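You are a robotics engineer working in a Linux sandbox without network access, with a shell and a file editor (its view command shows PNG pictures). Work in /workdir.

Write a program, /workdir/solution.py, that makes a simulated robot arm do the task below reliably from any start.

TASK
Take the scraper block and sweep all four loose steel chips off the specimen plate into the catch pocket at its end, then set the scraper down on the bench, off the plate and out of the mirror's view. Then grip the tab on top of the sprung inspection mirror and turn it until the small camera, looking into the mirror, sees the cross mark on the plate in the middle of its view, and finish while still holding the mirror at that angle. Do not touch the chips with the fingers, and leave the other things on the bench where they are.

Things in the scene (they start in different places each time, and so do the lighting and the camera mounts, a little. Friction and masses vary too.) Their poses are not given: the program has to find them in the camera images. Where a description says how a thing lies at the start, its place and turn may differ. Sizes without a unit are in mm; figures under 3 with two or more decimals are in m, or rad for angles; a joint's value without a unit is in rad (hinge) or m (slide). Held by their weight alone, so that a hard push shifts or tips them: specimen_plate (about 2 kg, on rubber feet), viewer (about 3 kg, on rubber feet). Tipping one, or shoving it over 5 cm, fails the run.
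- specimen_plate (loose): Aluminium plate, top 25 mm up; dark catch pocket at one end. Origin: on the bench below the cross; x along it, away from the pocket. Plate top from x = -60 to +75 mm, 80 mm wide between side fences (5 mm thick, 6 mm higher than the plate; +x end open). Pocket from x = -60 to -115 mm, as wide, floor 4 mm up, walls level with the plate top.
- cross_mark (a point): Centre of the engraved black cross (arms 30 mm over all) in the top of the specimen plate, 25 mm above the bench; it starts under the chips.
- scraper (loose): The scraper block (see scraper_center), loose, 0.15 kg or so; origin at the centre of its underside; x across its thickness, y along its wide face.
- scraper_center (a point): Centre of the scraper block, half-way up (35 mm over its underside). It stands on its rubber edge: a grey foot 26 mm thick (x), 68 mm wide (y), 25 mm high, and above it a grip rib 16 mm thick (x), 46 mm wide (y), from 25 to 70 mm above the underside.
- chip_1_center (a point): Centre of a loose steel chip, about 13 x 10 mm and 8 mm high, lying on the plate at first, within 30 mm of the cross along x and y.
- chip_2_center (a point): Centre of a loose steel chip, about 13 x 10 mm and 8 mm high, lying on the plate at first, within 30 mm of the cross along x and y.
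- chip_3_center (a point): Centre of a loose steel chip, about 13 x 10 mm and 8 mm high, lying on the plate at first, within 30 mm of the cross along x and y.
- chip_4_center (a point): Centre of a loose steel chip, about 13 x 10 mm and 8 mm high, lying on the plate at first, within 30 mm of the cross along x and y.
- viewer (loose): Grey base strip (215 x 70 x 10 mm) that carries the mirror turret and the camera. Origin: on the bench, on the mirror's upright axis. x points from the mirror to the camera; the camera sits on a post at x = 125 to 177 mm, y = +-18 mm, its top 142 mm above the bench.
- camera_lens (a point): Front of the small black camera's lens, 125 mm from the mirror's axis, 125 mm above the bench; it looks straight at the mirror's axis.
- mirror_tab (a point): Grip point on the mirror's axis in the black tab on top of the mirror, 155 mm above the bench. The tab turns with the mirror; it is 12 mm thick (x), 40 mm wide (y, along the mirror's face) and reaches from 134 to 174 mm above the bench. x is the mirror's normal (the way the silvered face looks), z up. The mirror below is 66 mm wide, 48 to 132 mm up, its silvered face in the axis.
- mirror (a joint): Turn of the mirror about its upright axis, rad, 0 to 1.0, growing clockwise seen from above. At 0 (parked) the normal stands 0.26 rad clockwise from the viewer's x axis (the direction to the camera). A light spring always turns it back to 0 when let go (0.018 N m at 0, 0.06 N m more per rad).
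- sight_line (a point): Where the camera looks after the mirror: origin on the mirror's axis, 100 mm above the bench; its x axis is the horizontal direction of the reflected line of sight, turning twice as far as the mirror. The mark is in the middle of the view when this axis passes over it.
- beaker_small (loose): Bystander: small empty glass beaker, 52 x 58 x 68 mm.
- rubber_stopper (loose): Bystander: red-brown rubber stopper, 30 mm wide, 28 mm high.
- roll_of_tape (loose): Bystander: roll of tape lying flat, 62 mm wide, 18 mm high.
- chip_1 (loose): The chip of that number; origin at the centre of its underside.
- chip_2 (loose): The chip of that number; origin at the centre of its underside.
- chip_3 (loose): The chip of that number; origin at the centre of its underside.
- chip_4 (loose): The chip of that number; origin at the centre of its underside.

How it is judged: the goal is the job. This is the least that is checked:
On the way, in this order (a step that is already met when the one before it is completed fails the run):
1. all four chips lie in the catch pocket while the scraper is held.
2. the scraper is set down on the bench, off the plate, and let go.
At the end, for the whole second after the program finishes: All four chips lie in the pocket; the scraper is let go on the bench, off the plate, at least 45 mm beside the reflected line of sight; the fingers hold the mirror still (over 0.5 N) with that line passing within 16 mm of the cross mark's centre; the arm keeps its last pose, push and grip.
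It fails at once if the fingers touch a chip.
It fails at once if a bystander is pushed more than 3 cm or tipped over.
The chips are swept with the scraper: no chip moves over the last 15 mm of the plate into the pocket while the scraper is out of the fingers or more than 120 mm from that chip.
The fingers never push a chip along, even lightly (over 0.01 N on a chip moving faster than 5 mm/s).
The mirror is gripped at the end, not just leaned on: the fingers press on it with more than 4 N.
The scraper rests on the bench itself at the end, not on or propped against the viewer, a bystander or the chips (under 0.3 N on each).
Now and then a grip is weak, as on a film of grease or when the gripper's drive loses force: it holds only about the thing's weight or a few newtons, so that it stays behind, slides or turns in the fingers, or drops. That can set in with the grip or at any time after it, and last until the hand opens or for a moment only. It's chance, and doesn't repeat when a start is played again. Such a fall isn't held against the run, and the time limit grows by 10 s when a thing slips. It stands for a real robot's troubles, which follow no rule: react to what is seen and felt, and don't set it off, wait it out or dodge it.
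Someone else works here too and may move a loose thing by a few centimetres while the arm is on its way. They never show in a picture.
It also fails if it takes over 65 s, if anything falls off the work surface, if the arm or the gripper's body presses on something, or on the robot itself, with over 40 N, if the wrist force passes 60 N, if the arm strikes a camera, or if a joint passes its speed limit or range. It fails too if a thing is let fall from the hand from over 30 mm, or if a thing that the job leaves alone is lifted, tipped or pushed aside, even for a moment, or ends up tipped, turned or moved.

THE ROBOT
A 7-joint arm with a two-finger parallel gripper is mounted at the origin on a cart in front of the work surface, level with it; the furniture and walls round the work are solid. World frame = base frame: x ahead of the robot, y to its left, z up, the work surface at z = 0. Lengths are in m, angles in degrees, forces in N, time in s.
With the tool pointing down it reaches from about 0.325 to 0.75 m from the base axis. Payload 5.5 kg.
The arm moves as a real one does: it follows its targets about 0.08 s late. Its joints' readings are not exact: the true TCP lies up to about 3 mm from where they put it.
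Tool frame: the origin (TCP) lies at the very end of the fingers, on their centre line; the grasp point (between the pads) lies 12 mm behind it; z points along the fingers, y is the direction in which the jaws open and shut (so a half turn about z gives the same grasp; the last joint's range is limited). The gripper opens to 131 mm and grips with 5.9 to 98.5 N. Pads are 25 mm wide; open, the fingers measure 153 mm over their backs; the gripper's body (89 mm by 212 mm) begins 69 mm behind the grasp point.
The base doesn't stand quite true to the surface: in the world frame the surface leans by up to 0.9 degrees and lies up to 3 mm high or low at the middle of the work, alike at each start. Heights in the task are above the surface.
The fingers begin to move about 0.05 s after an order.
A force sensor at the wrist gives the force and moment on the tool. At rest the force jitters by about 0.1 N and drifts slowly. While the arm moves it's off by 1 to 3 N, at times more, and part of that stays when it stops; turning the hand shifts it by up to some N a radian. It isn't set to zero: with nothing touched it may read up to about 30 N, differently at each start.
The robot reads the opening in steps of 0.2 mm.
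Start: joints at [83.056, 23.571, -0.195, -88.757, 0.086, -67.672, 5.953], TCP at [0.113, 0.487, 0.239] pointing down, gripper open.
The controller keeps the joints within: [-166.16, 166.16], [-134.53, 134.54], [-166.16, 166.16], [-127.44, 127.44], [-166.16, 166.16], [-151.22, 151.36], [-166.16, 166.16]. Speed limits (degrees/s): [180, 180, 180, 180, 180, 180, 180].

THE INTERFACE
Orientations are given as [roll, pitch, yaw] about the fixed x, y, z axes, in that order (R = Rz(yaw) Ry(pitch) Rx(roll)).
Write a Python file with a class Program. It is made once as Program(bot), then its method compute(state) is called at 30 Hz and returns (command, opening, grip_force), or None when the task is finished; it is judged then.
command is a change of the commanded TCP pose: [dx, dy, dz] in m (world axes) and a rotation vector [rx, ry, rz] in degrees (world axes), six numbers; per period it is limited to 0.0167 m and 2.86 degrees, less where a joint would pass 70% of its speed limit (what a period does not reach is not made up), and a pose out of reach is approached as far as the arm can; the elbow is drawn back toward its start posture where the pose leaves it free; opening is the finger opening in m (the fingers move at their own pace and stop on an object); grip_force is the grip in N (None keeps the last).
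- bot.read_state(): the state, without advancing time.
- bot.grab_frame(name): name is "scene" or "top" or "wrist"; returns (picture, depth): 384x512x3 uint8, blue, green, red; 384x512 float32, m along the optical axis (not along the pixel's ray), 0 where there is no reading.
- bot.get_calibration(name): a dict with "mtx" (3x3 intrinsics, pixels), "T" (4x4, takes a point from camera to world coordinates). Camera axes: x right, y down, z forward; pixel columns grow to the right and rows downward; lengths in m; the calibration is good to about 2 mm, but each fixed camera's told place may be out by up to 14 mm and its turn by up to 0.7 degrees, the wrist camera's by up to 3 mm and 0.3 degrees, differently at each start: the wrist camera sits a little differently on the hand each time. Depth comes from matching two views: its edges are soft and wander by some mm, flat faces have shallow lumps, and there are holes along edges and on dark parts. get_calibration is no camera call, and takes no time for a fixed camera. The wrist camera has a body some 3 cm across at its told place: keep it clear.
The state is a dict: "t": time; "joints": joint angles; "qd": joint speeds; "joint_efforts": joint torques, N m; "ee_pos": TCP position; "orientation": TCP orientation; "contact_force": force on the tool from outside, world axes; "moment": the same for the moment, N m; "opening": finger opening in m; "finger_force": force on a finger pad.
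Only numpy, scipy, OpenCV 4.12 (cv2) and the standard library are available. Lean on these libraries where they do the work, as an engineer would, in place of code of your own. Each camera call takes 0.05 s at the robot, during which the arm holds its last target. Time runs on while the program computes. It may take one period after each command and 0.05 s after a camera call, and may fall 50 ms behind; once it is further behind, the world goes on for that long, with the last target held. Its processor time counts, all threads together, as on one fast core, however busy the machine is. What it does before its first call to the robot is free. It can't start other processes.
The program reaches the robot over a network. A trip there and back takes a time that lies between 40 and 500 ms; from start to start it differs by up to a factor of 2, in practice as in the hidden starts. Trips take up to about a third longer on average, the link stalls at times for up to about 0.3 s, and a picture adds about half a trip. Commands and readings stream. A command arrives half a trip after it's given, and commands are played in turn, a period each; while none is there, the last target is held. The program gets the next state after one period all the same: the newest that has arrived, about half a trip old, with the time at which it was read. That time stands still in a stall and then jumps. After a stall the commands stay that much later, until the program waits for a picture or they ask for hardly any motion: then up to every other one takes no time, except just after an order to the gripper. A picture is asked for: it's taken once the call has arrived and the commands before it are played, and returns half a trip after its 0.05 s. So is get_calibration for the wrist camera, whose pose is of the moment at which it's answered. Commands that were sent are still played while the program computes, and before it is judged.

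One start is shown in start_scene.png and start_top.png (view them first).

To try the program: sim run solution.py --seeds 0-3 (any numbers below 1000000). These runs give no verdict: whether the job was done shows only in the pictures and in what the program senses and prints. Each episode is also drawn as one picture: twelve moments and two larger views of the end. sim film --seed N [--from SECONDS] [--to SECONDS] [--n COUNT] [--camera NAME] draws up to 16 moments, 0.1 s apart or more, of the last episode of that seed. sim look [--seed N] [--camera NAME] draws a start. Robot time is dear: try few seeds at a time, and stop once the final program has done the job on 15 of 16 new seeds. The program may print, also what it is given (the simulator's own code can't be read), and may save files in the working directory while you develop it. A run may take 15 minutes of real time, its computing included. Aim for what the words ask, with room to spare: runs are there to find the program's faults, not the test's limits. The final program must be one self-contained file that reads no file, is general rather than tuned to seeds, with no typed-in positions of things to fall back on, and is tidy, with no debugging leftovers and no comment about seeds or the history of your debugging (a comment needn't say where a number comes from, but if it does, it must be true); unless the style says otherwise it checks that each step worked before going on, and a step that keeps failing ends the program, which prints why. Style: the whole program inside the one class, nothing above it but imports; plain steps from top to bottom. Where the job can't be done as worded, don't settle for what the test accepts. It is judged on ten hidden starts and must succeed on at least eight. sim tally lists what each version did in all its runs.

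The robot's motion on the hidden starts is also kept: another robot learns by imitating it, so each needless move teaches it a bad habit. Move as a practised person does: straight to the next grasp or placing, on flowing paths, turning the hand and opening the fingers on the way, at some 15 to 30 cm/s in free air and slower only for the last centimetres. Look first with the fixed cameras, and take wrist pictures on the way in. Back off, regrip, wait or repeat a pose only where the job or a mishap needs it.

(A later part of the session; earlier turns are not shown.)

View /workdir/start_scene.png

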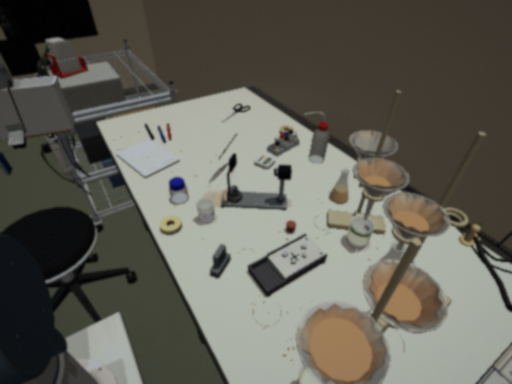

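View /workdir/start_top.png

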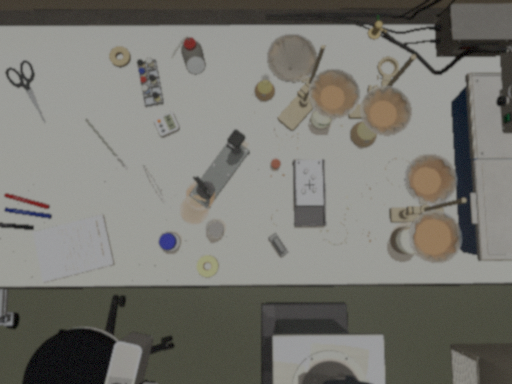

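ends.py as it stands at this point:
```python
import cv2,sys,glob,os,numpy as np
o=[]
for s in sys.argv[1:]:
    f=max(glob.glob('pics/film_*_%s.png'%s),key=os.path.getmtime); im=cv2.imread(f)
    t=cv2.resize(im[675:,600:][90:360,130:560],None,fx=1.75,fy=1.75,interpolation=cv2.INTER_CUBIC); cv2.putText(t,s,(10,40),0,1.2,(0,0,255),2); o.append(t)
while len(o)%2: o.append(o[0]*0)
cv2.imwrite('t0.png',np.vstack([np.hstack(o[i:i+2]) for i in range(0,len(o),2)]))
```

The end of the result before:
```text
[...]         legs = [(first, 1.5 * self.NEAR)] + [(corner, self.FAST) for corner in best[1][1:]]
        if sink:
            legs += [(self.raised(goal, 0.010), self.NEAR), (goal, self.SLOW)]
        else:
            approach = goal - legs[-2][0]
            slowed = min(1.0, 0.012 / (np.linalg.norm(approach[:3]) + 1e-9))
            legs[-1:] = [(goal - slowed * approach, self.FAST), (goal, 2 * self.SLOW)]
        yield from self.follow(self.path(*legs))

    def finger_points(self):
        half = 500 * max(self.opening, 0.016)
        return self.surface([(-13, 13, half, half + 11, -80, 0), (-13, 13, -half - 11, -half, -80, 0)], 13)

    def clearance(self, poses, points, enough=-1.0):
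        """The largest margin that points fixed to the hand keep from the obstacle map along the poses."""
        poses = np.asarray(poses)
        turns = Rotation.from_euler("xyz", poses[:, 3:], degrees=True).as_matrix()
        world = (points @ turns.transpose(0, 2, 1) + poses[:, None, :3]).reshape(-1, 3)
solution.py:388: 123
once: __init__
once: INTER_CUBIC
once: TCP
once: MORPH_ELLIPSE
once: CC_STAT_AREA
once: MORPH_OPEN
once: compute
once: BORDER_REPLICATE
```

```bash
cd /workdir && sed -i 's/"""The scraper.s tilt nearest the preferred one that gives the hand room at a place on the plate, and that room."""/"""The tilt nearest the preferred one that gives the hand room at a place along the plate, and that room."""/' solution.py && awk 'length>122' solution.py; md5sum solution.py; sim run solution.py --seeds 43-50 | grep -v drawn | sed 's/peaks.*limit)://' | cut -c1-200; python ends.py 43 44 45 46 47 48 49 50
```

View /workdir/t0.png

```text
a24b51758f5deaff9223de17aed9642b  solution.py
seed 43: ran (19.24 s, 0.62 s of it while the program computed)
   {'wrist_N': 19.37, 'joint_speed': 0.41}
  printed:
    Done: chips in the pocket, scraper on the bench, mirror held on the cross.
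seed 44: ran (19.36 s, 0.68 s of it while the program computed)
   {'wrist_N': 15.07, 'joint_speed': 0.48}
  printed:
    Done: chips in the pocket, scraper on the bench, mirror held on the cross.
seed 45: ran (19.75 s, 0.91 s of it while the program computed)
   {'wrist_N': 11.18, 'joint_speed': 0.38}
  printed:
    Done: chips in the pocket, scraper on the bench, mirror held on the cross.
seed 46: ran (20.28 s, 0.63 s of it while the program computed)
   {'wrist_N': 19.96, 'joint_speed': 0.39}
  printed:
    Done: chips in the pocket, scraper on the bench, mirror held on the cross.
seed 47: ran (19.18 s, 0.69 s of it while the program computed)
   {'wrist_N': 26.95, 'joint_speed': 0.47}
  printed:
    Done: chips in the pocket, scraper on the bench, mirror held on the cross.
seed 48: ran (22.84 s, 0.88 s of it while the program computed)
   {'wrist_N': 13.18, 'joint_speed': 0.47}; upsets: ['scraper was moved 16 mm at 1.5 s']
  printed:
    Scraper: the grip has gone weak; taking it again.
    Done: chips in the pocket, scraper on the bench, mirror held on the cross.
seed 49: ran (19.02 s, 0.76 s of it while the program computed)
   {'wrist_N': 20.38, 'joint_speed': 0.44}; upsets: ['scraper was moved 26 mm at 2.0 s']
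  printed:
    Done: chips in the pocket, scraper on the bench, mirror held on the cross.
seed 50: ran (19.37 s, 0.83 s of it while the program computed)
   {'wrist_N': 17.07, 'joint_speed': 0.5}
  printed:
    Done: chips in the pocket, scraper on the bench, mirror held on the cross.
8 run
```

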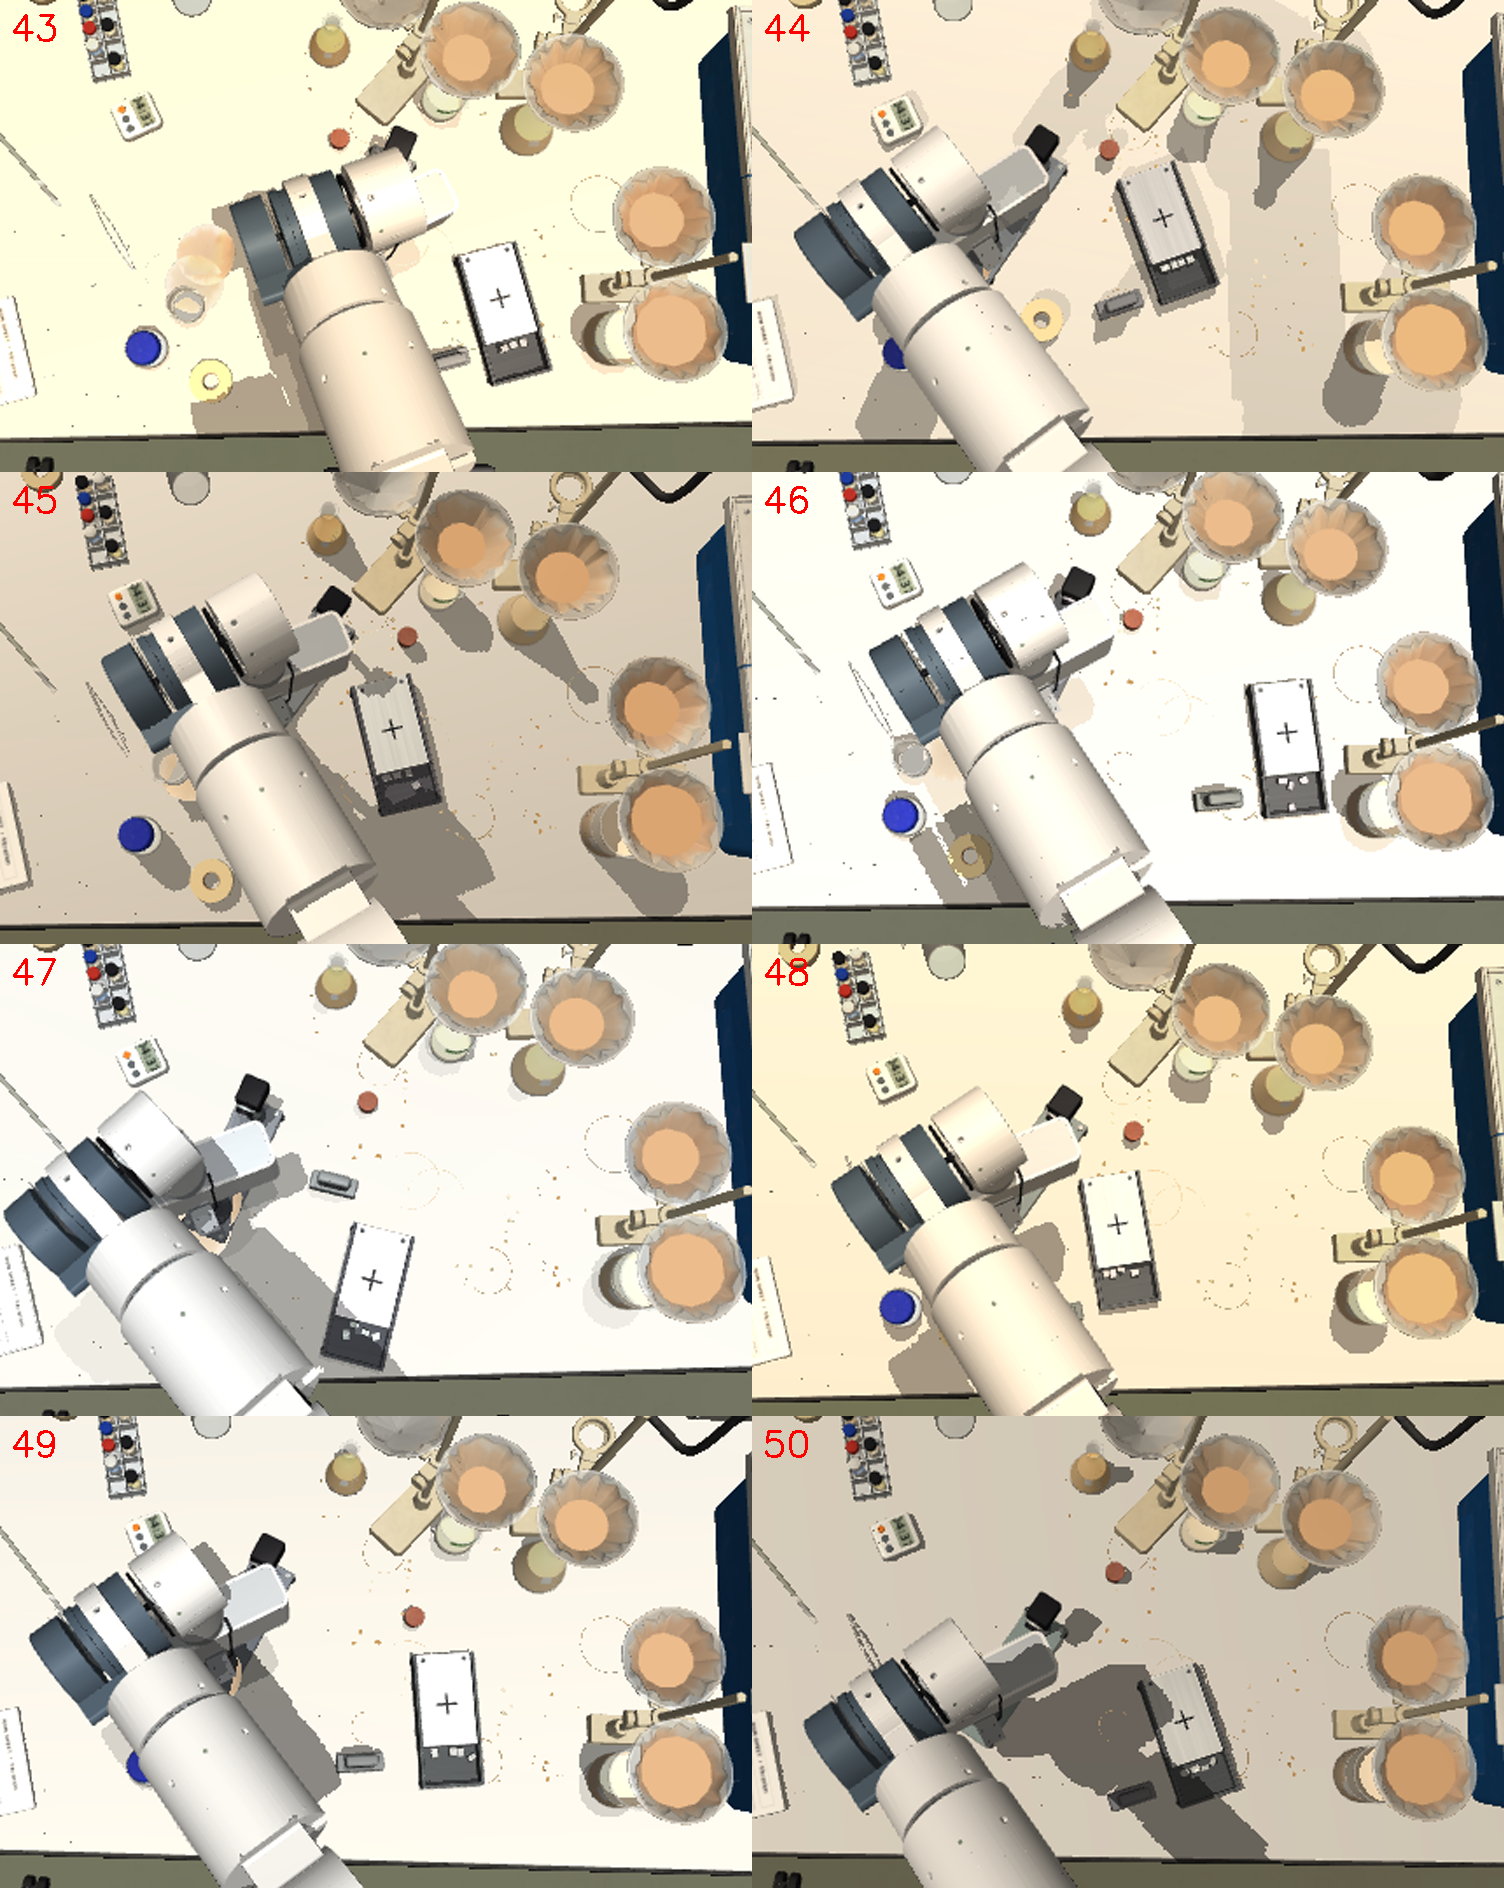

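```bash
cd /workdir && sim run solution.py --seeds 51-58 | grep -v drawn | sed 's/peaks.*limit)://' | cut -c1-200; python ends.py 51 52 53 54 55 56 57 58; sim tally | tail -8
```

View /workdir/t0.png

```text
seed 51: ran (19.06 s, 0.68 s of it while the program computed)
   {'wrist_N': 22.24, 'joint_speed': 0.44}
  printed:
    Done: chips in the pocket, scraper on the bench, mirror held on the cross.
seed 52: ran (21.41 s, 0.92 s of it while the program computed)
   {'wrist_N': 23.59, 'joint_speed': 0.24}
  printed:
    Scraper: the grip has gone weak; taking it again.
    Done: chips in the pocket, scraper on the bench, mirror held on the cross.
seed 53: ran (19.25 s, 0.87 s of it while the program computed)
   {'wrist_N': 13.32, 'joint_speed': 0.33}
  printed:
    Done: chips in the pocket, scraper on the bench, mirror held on the cross.
seed 54: ran (18.65 s, 0.58 s of it while the program computed)
   {'wrist_N': 22.8, 'joint_speed': 0.35}; upsets: ['scraper was moved 30 mm at 1.7 s']
  printed:
    Done: chips in the pocket, scraper on the bench, mirror held on the cross.
seed 55: ran (26.67 s, 0.77 s of it while the program computed)
   {'wrist_N': 32.11, 'joint_speed': 0.46}; upsets: ['scraper was moved 21 mm at 2.3 s']
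  printed:
    Done: chips in the pocket, scraper on the bench, mirror held on the cross.
seed 56: ran (19.12 s, 0.99 s of it while the program computed)
   {'wrist_N': 20.14, 'joint_speed': 0.41}
  printed:
    Done: chips in the pocket, scraper on the bench, mirror held on the cross.
seed 57: ran (18.86 s, 0.82 s of it while the program computed)
   {'wrist_N': 20.22, 'joint_speed': 0.33}
  printed:
    Done: chips in the pocket, scraper on the bench, mirror held on the cross.
seed 58: ran (18.66 s, 0.73 s of it while the program computed)
   {'wrist_N': 19.98, 'joint_speed': 0.34}; upsets: ['scraper was moved 17 mm at 1.4 s']
  printed:
    Done: chips in the pocket, scraper on the bench, mirror held on the cross.
8 run
version 24, dev.py: 3 runs, on seeds 20,22,25; peak wrist force 27 N, highest fall 7 mm, largest shift of a thing to be left alone 0 mm
version 25, dev.py: 1 runs, on seeds 26; peak wrist force 24 N, highest fall 8 mm, largest shift of a thing to be left alone 0 mm
version 26, solution.py: 8 runs, on seeds 27-34; peak wrist force 29 N, highest fall 6 mm, largest shift of a thing to be left alone 0 mm
version 27, dev.py: 2 runs, on seeds 28,31; peak wrist force 21 N, highest fall 7 mm, largest shift of a thing to be left alone 0 mm
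version 28, solution.py: 9 runs, on seeds 28,35-42; peak wrist force 24 N, highest fall 7 mm, largest shift of a thing to be left alone 0 mm
version 29, dev.py: 1 runs, on seeds 35; peak wrist force 22 N, highest fall 7 mm, largest shift of a thing to be left alone 0 mm
version 30, dev.py: 3 runs, on seeds 22,25,35; peak wrist force 19 N, highest fall 8 mm, largest shift of a thing to be left alone 0 mm
version 31, solution.py as it stands: 16 runs, on seeds 43-58; peak wrist force 32 N, highest fall 8 mm, largest shift of a thing to be left alone 0 mm
```

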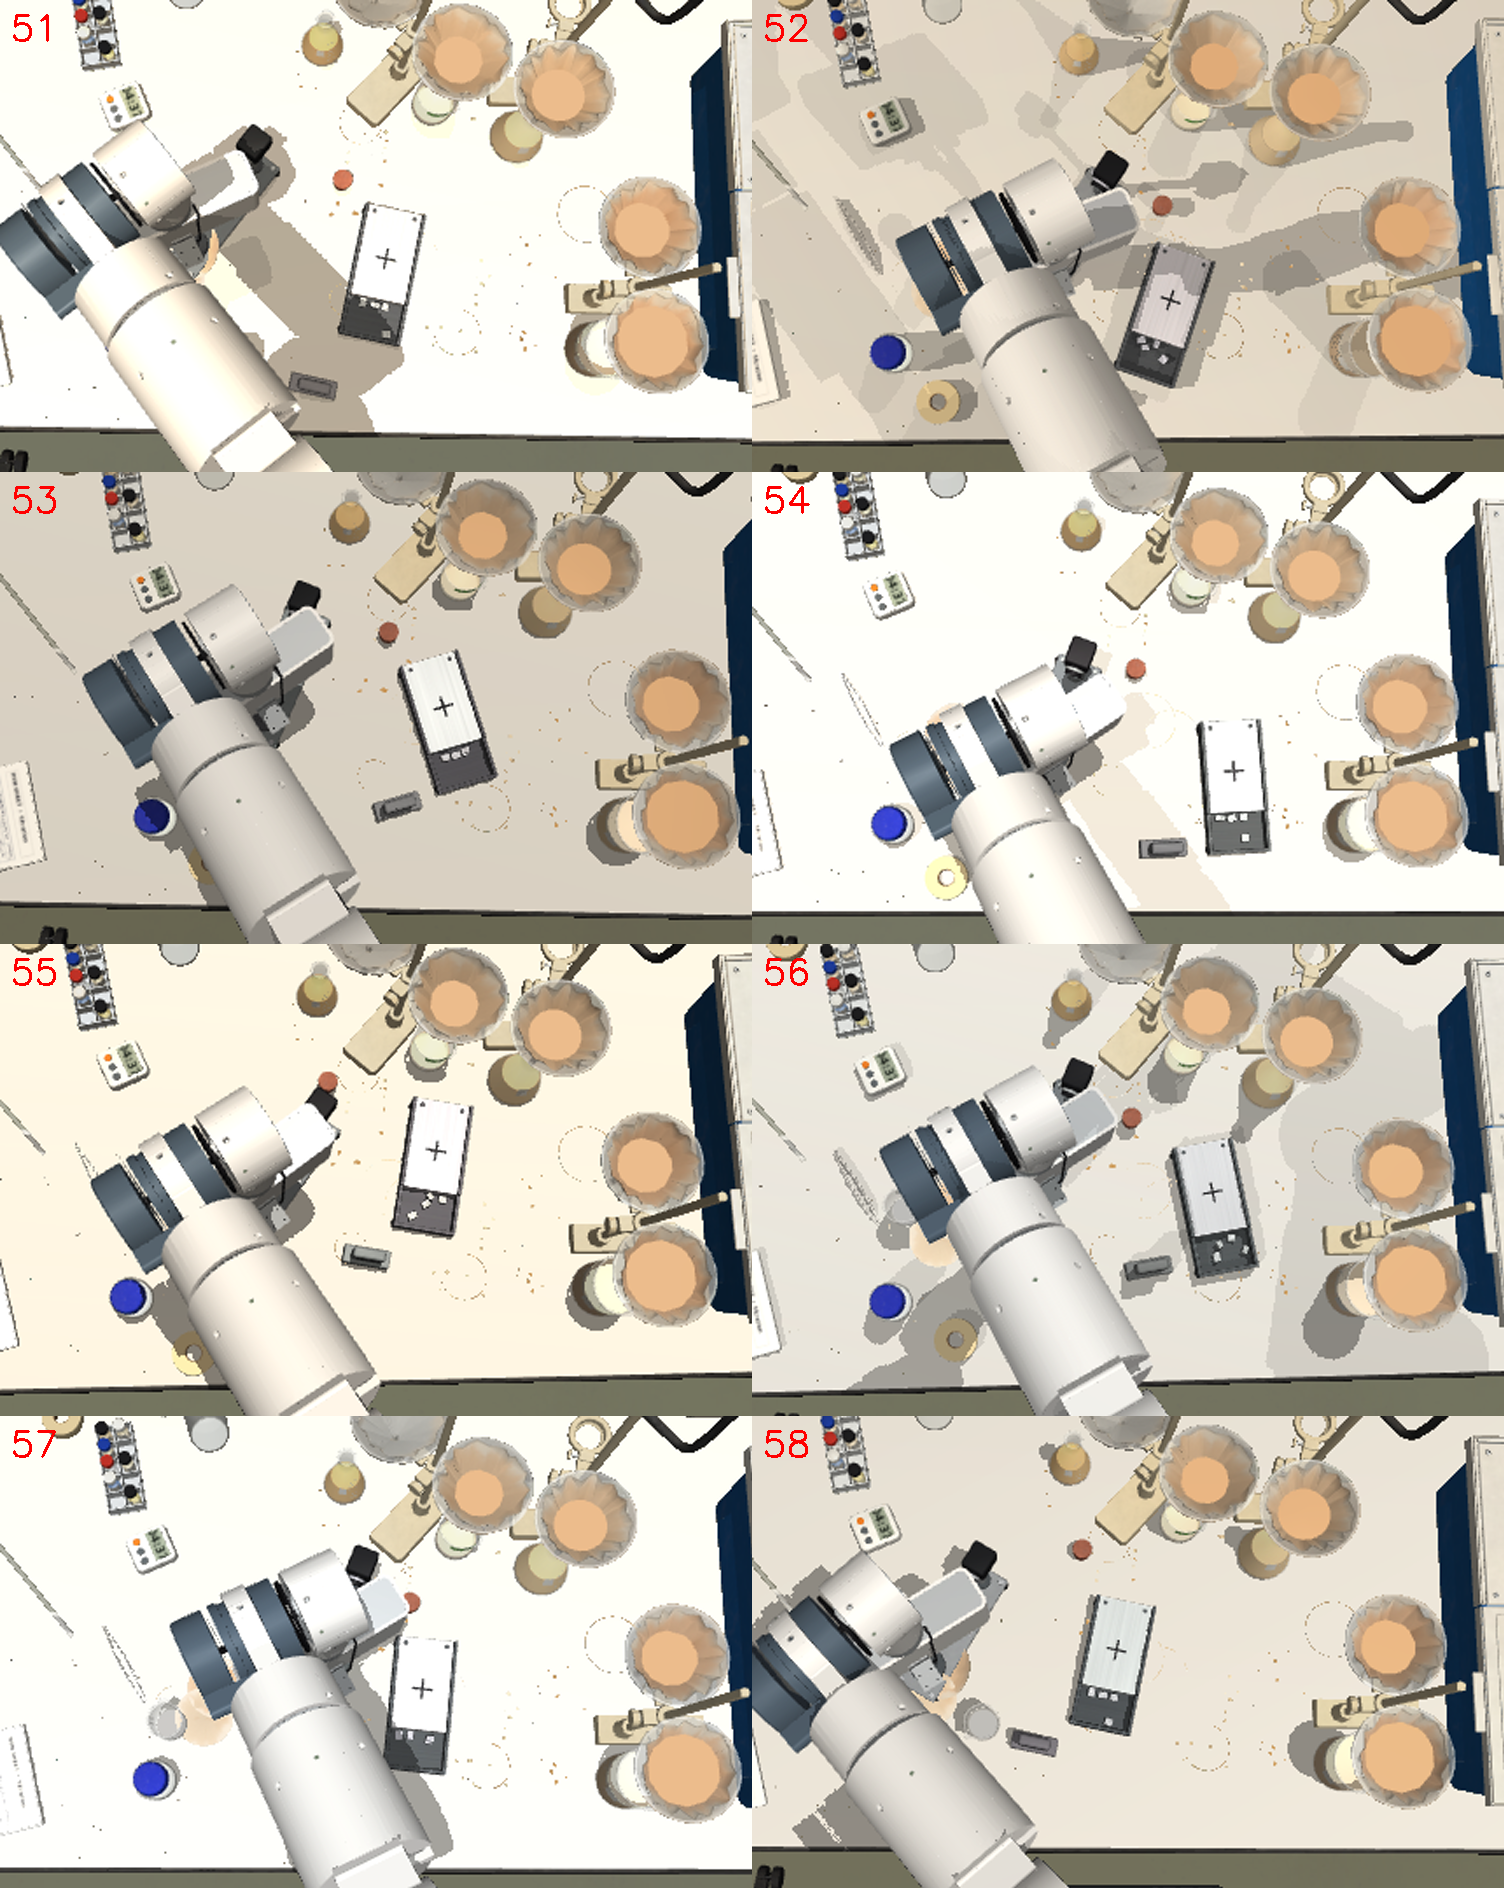

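```bash
cd /workdir && python - <<'E'
import subprocess,cv2,numpy as np
o=[]
for s in (53,57,43,45,50):
    f=subprocess.run(f'sim film --seed {s} --from 10 --to 12.1 --n 4 --camera wrist',shell=True,capture_output=True,text=True).stdout.split()[-1]
    im=cv2.imread(f); im=cv2.resize(im,(1600,int(im.shape[0]*1600/im.shape[1])),interpolation=cv2.INTER_CUBIC); im=(255*(im/255.)**.7).astype(np.uint8); cv2.putText(im,str(s),(10,60),0,1.2,(0,0,255),2); o.append(im); print(im.shape)
cv2.imwrite('t0.png',np.vstack(o))
E
ls -t pics/film_*_55.png | head -1 | xargs -I{} cp {} t1.png
```

View /workdir/t0.png

View /workdir/t1.png

```text
(1200, 1600, 3)
(1200, 1600, 3)
(1200, 1600, 3)
(1200, 1600, 3)
(1200, 1600, 3)
```

```text
read_image /workdir/t0.png failed: ret.returncode=1, ret.stderr=b'convert: the picture is 1600x6000 pixels; each side may be at most 4096\n'
```

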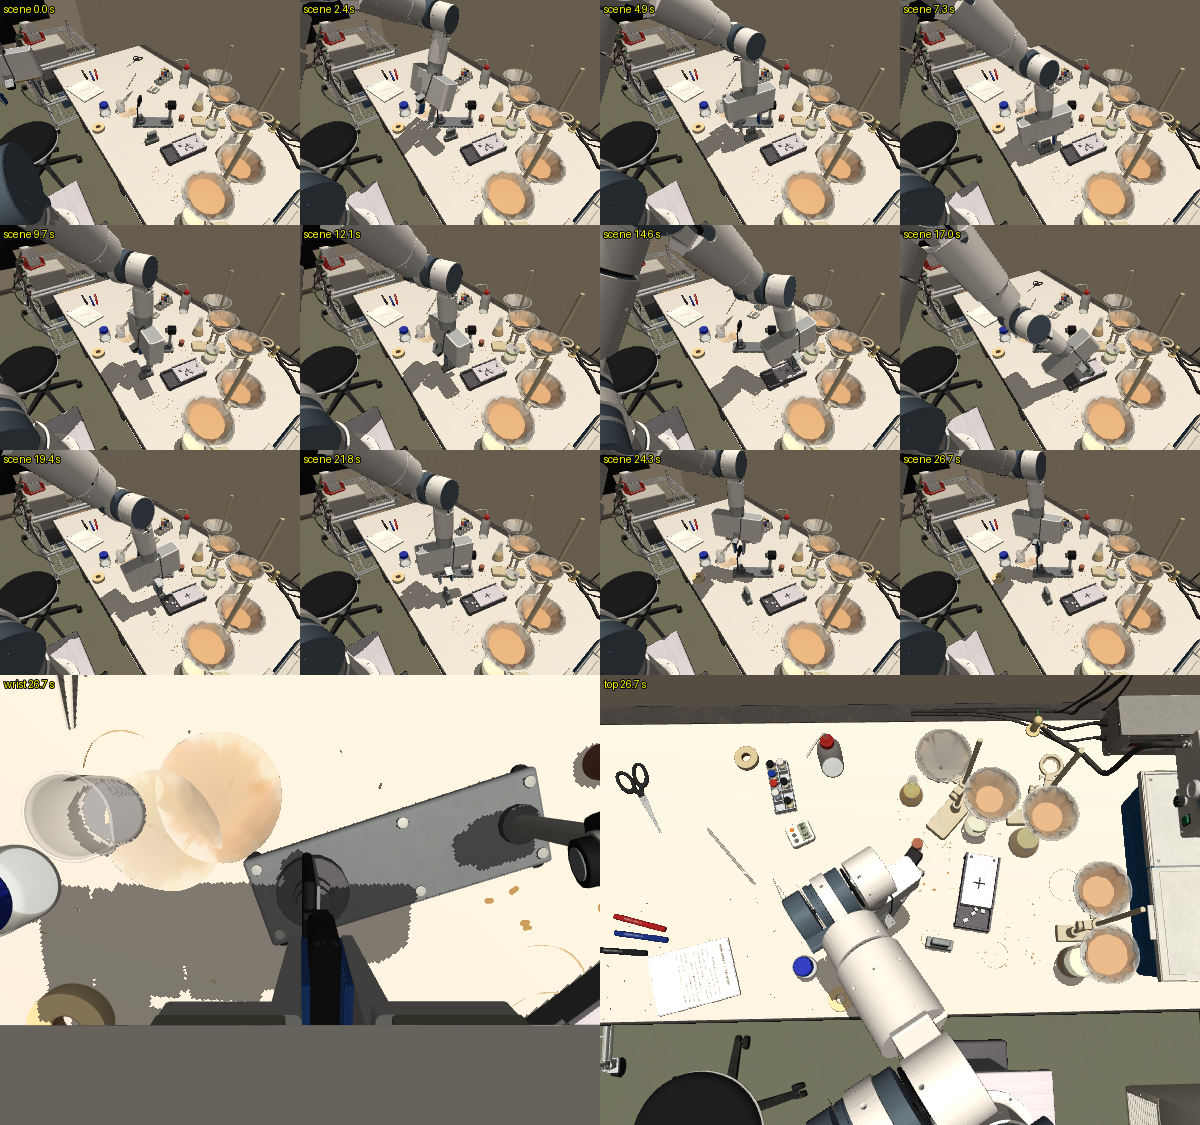

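```bash
cd /workdir && python - <<'E'
import cv2,numpy as np
im=cv2.imread('t0.png'); o=[]
for i in range(5):
    b=im[i*1200:(i+1)*1200]; o.append(np.hstack([b[100:500,:800],b[100:500,800:],b[700:1100,:800]]))
cv2.imwrite('t0.png',cv2.resize(np.vstack(o),None,fx=.8,fy=.8,interpolation=cv2.INTER_AREA))
E
```

View /workdir/t0.png

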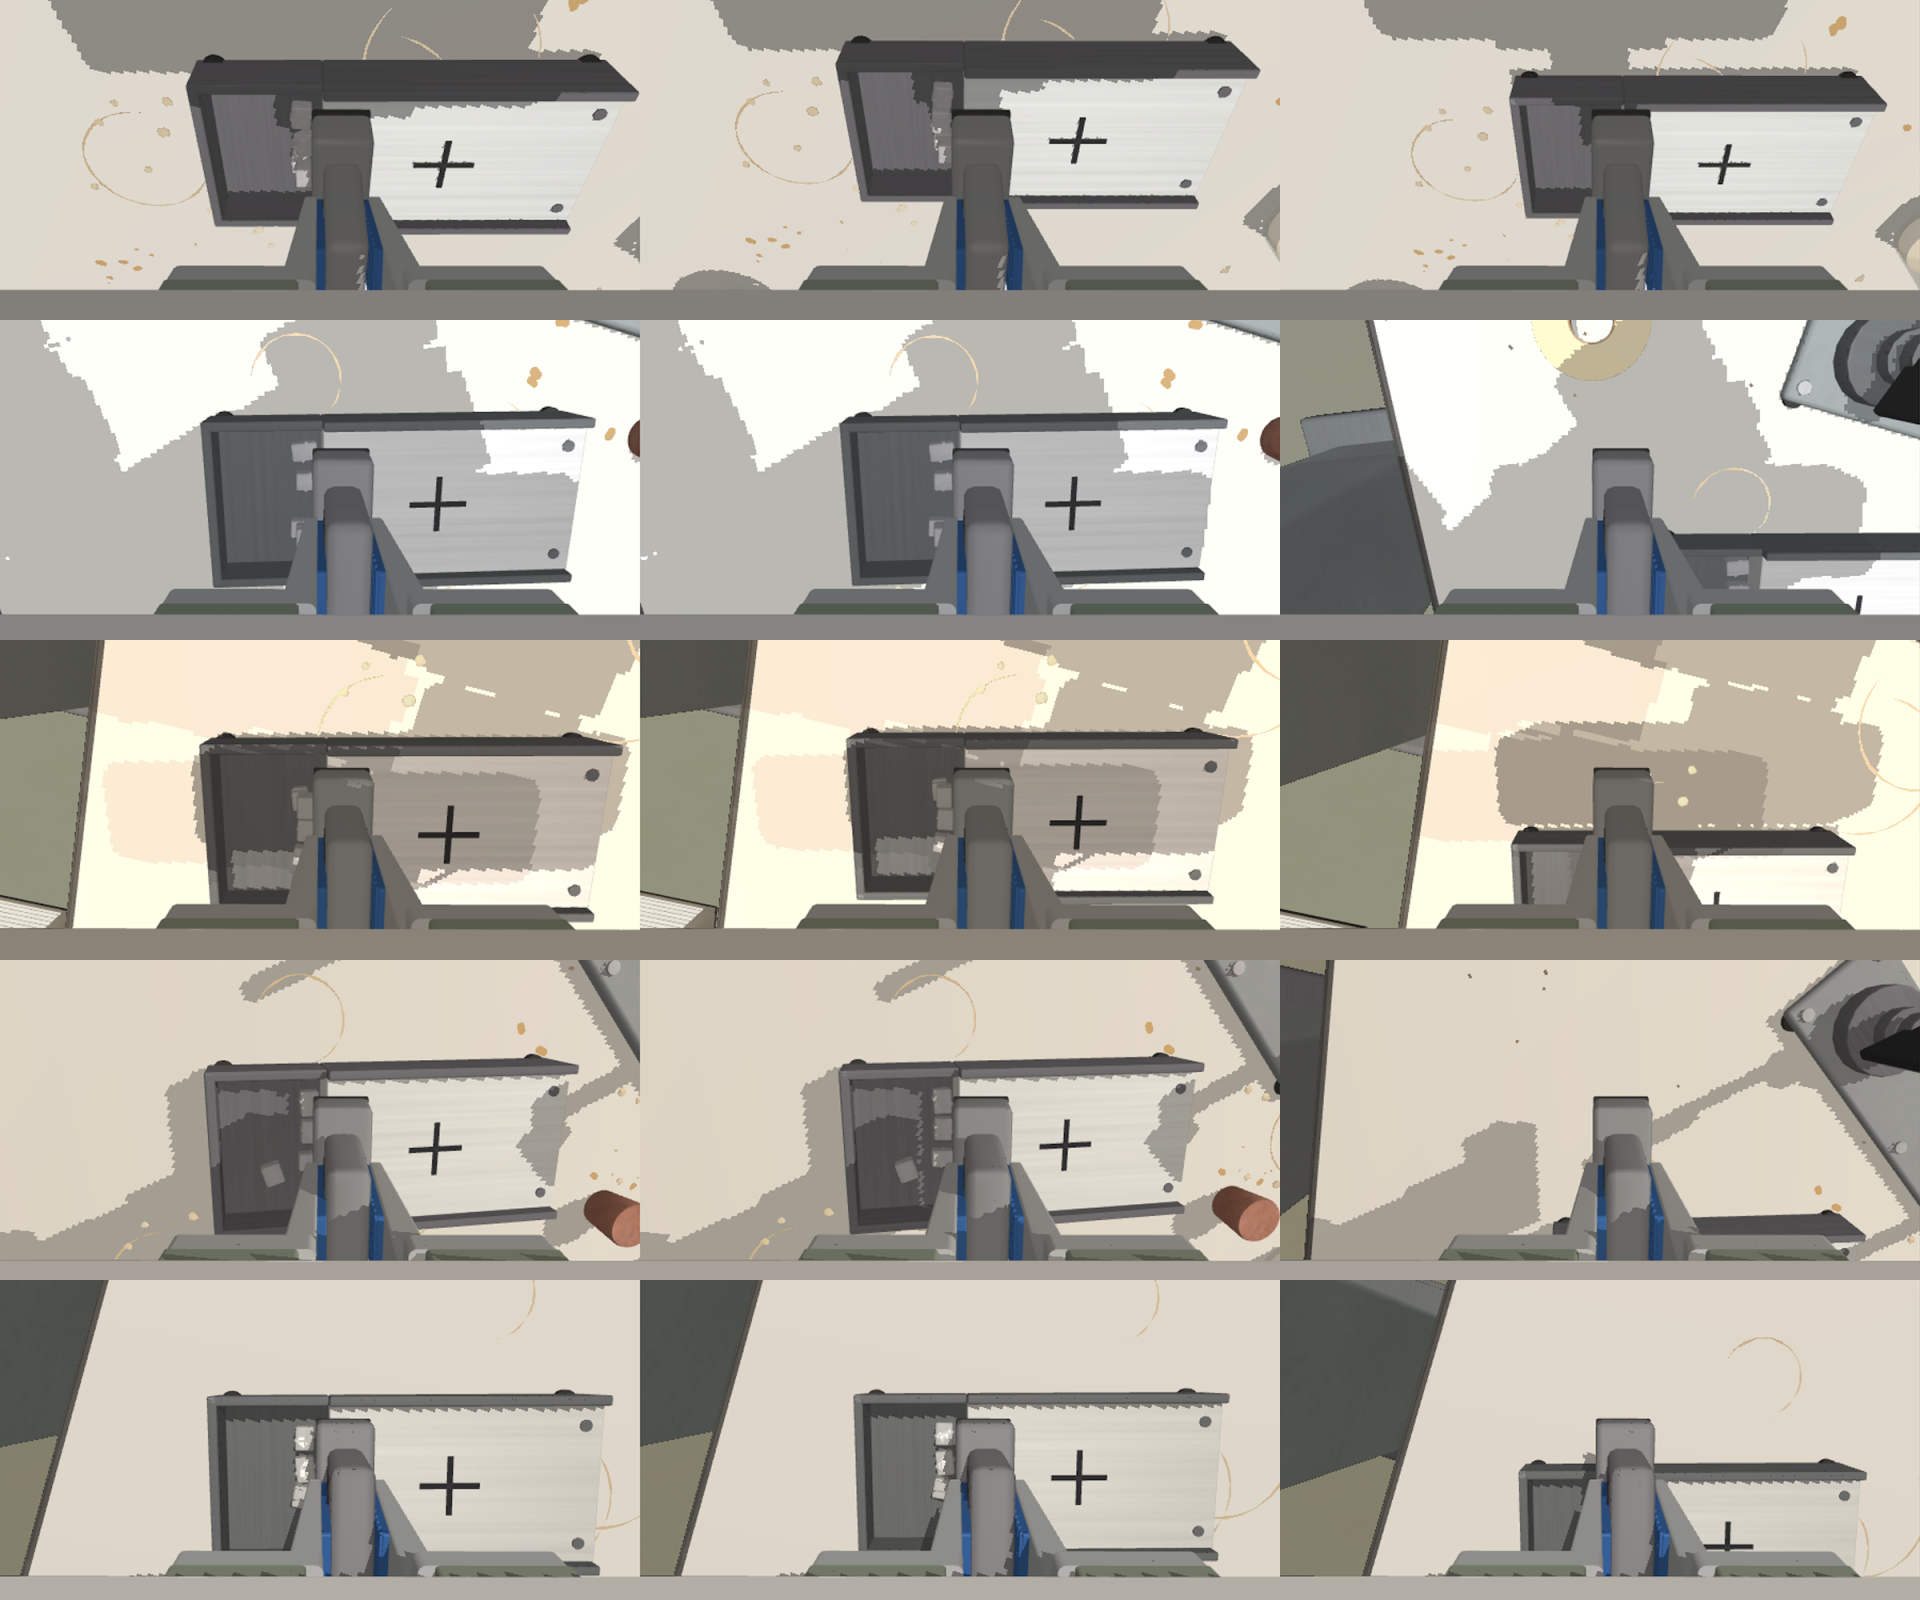

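```bash
cd /workdir && python - <<'E'
import subprocess,cv2,numpy as np
o=[]
for s,t in ((53,10.7),(57,10.7),(43,10.7),(50,10.7)):
    f=subprocess.run(f'sim film --seed {s} --from {t} --to {t+.05} --n 1 --camera wrist',shell=True,capture_output=True,text=True).stdout.split()[-1]
    im=cv2.imread(f); h,w=im.shape[:2]; c=im[int(.3*h):int(.75*h),int(.38*w):int(.58*w)]
    c=cv2.resize(c,(480,810),interpolation=cv2.INTER_CUBIC); c=cv2.normalize((c/255.)**.6,None,0,255,cv2.NORM_MINMAX).astype(np.uint8); cv2.putText(c,str(s),(10,40),0,1.2,(0,0,255),2); o.append(c); print(h,w)
cv2.imwrite('t0.png',np.hstack(o))
E
md5sum solution.py
```

View /workdir/t0.png

```text
450 1200
450 1200
450 1200
450 1200
a24b51758f5deaff9223de17aed9642b  solution.py
```

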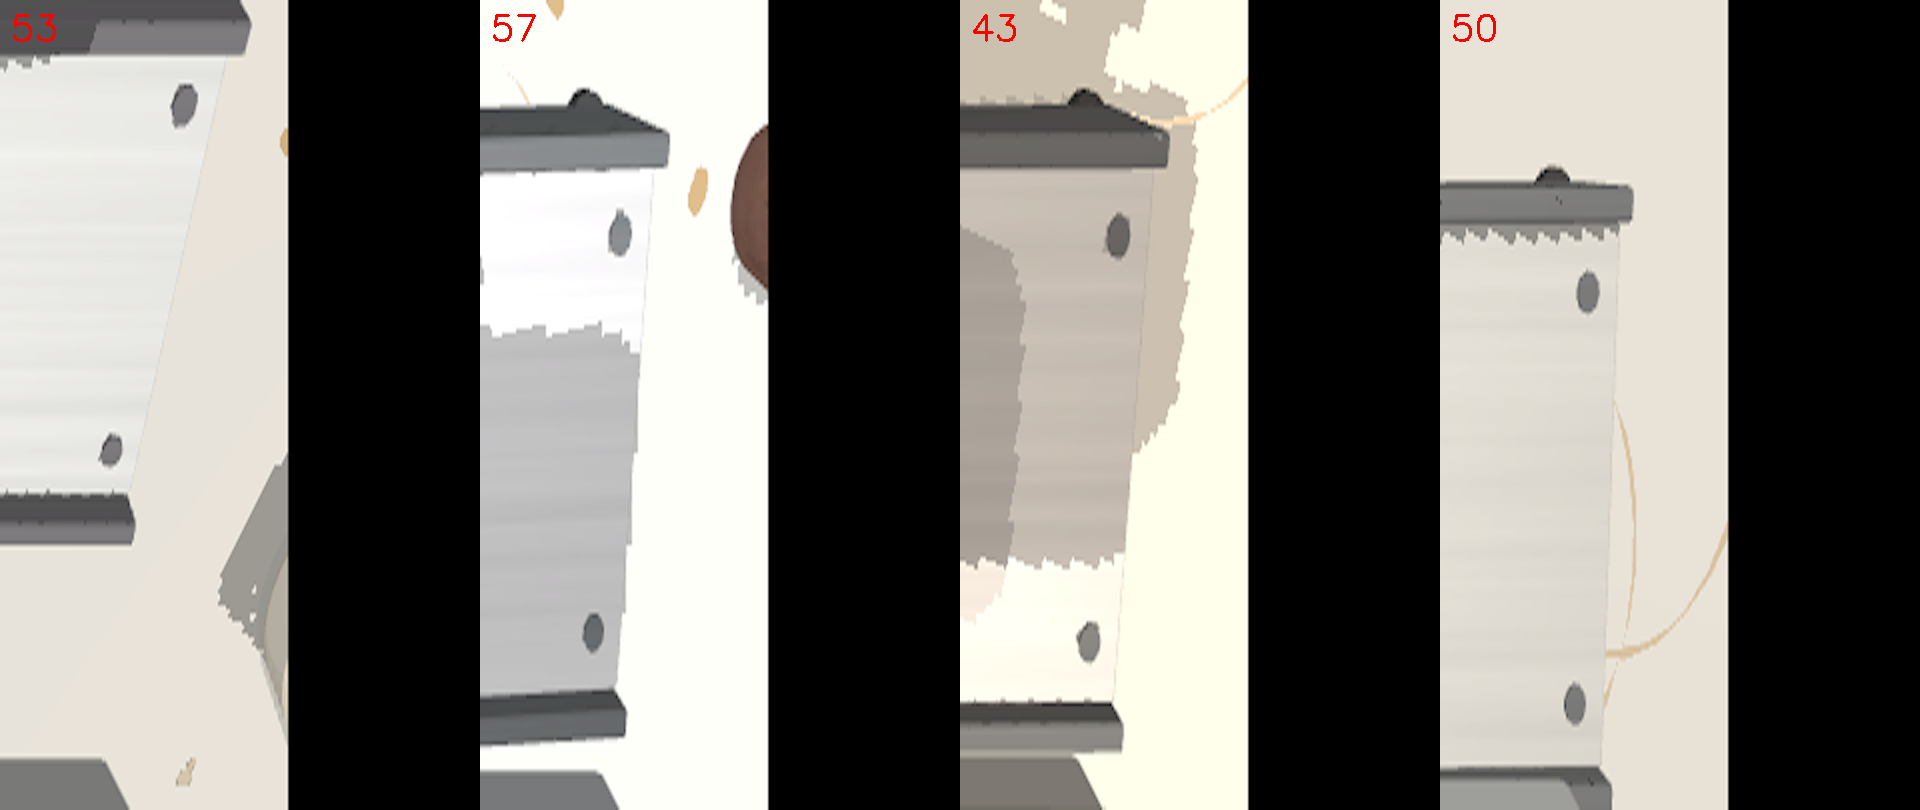

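```bash
cd /workdir && python - <<'E'
import cv2,numpy as np,glob,os
o=[]
for s in (53,57,43,50):
    im=cv2.imread(max(glob.glob(f'pics/part_*_{s}.png'),key=os.path.getmtime)); c=im[130:310,240:340]
    c=cv2.resize(c,None,fx=4.5,fy=4.5,interpolation=cv2.INTER_CUBIC); c=(255*np.clip(c/170.,0,1)**.7).astype(np.uint8); cv2.putText(c,str(s),(10,40),0,1.2,(0,0,255),2); o.append(c)
cv2.imwrite('t0.png',np.hstack(o))
E
```

View /workdir/t0.png

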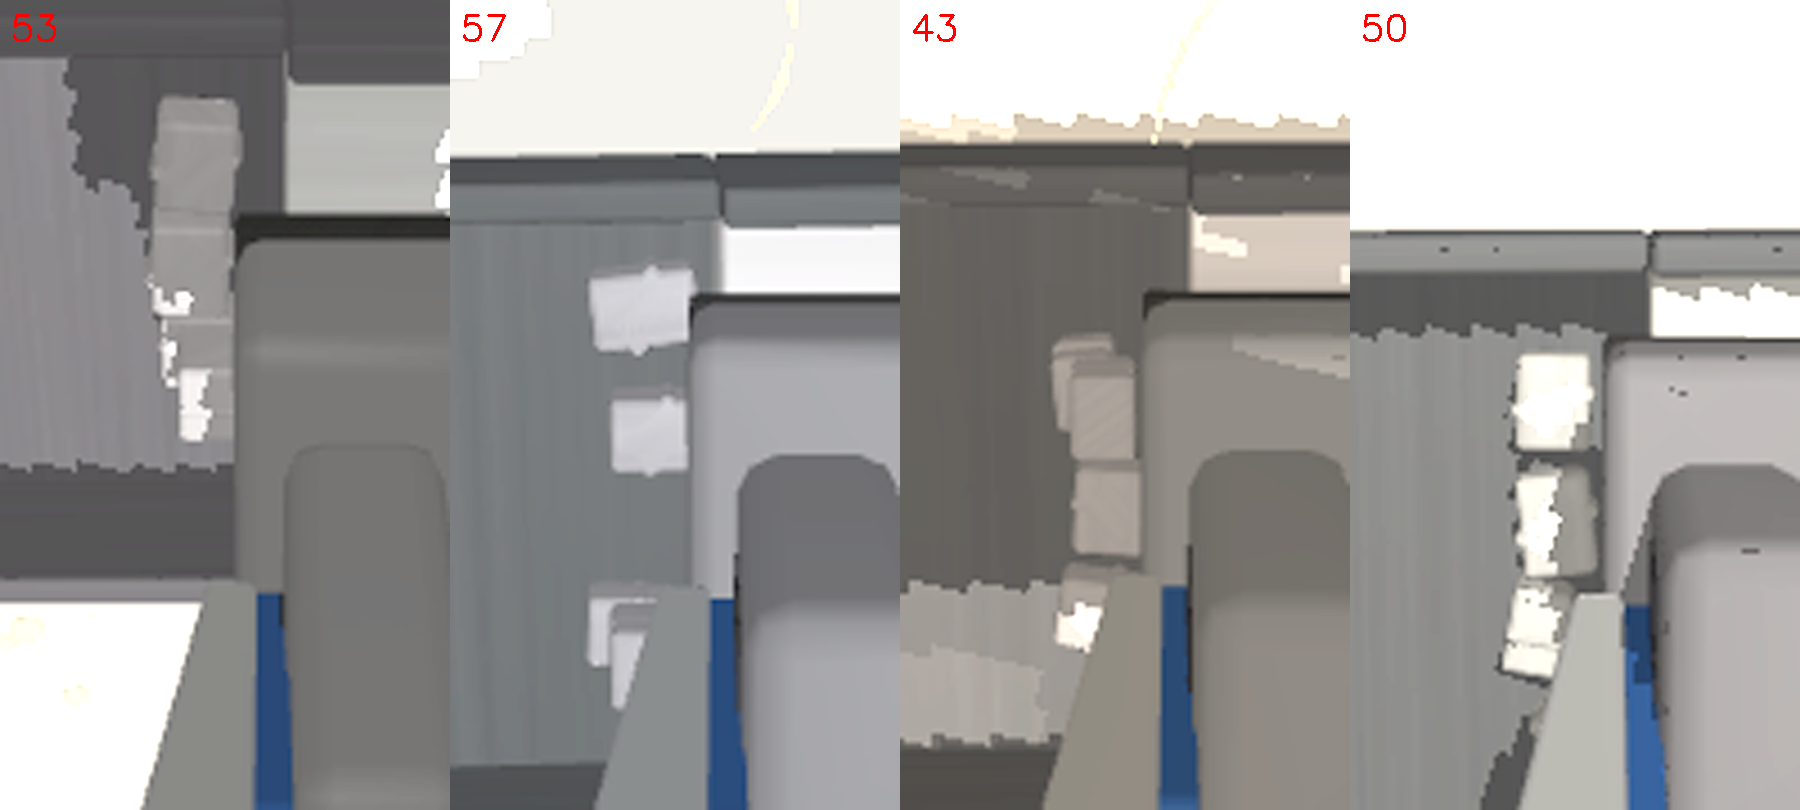

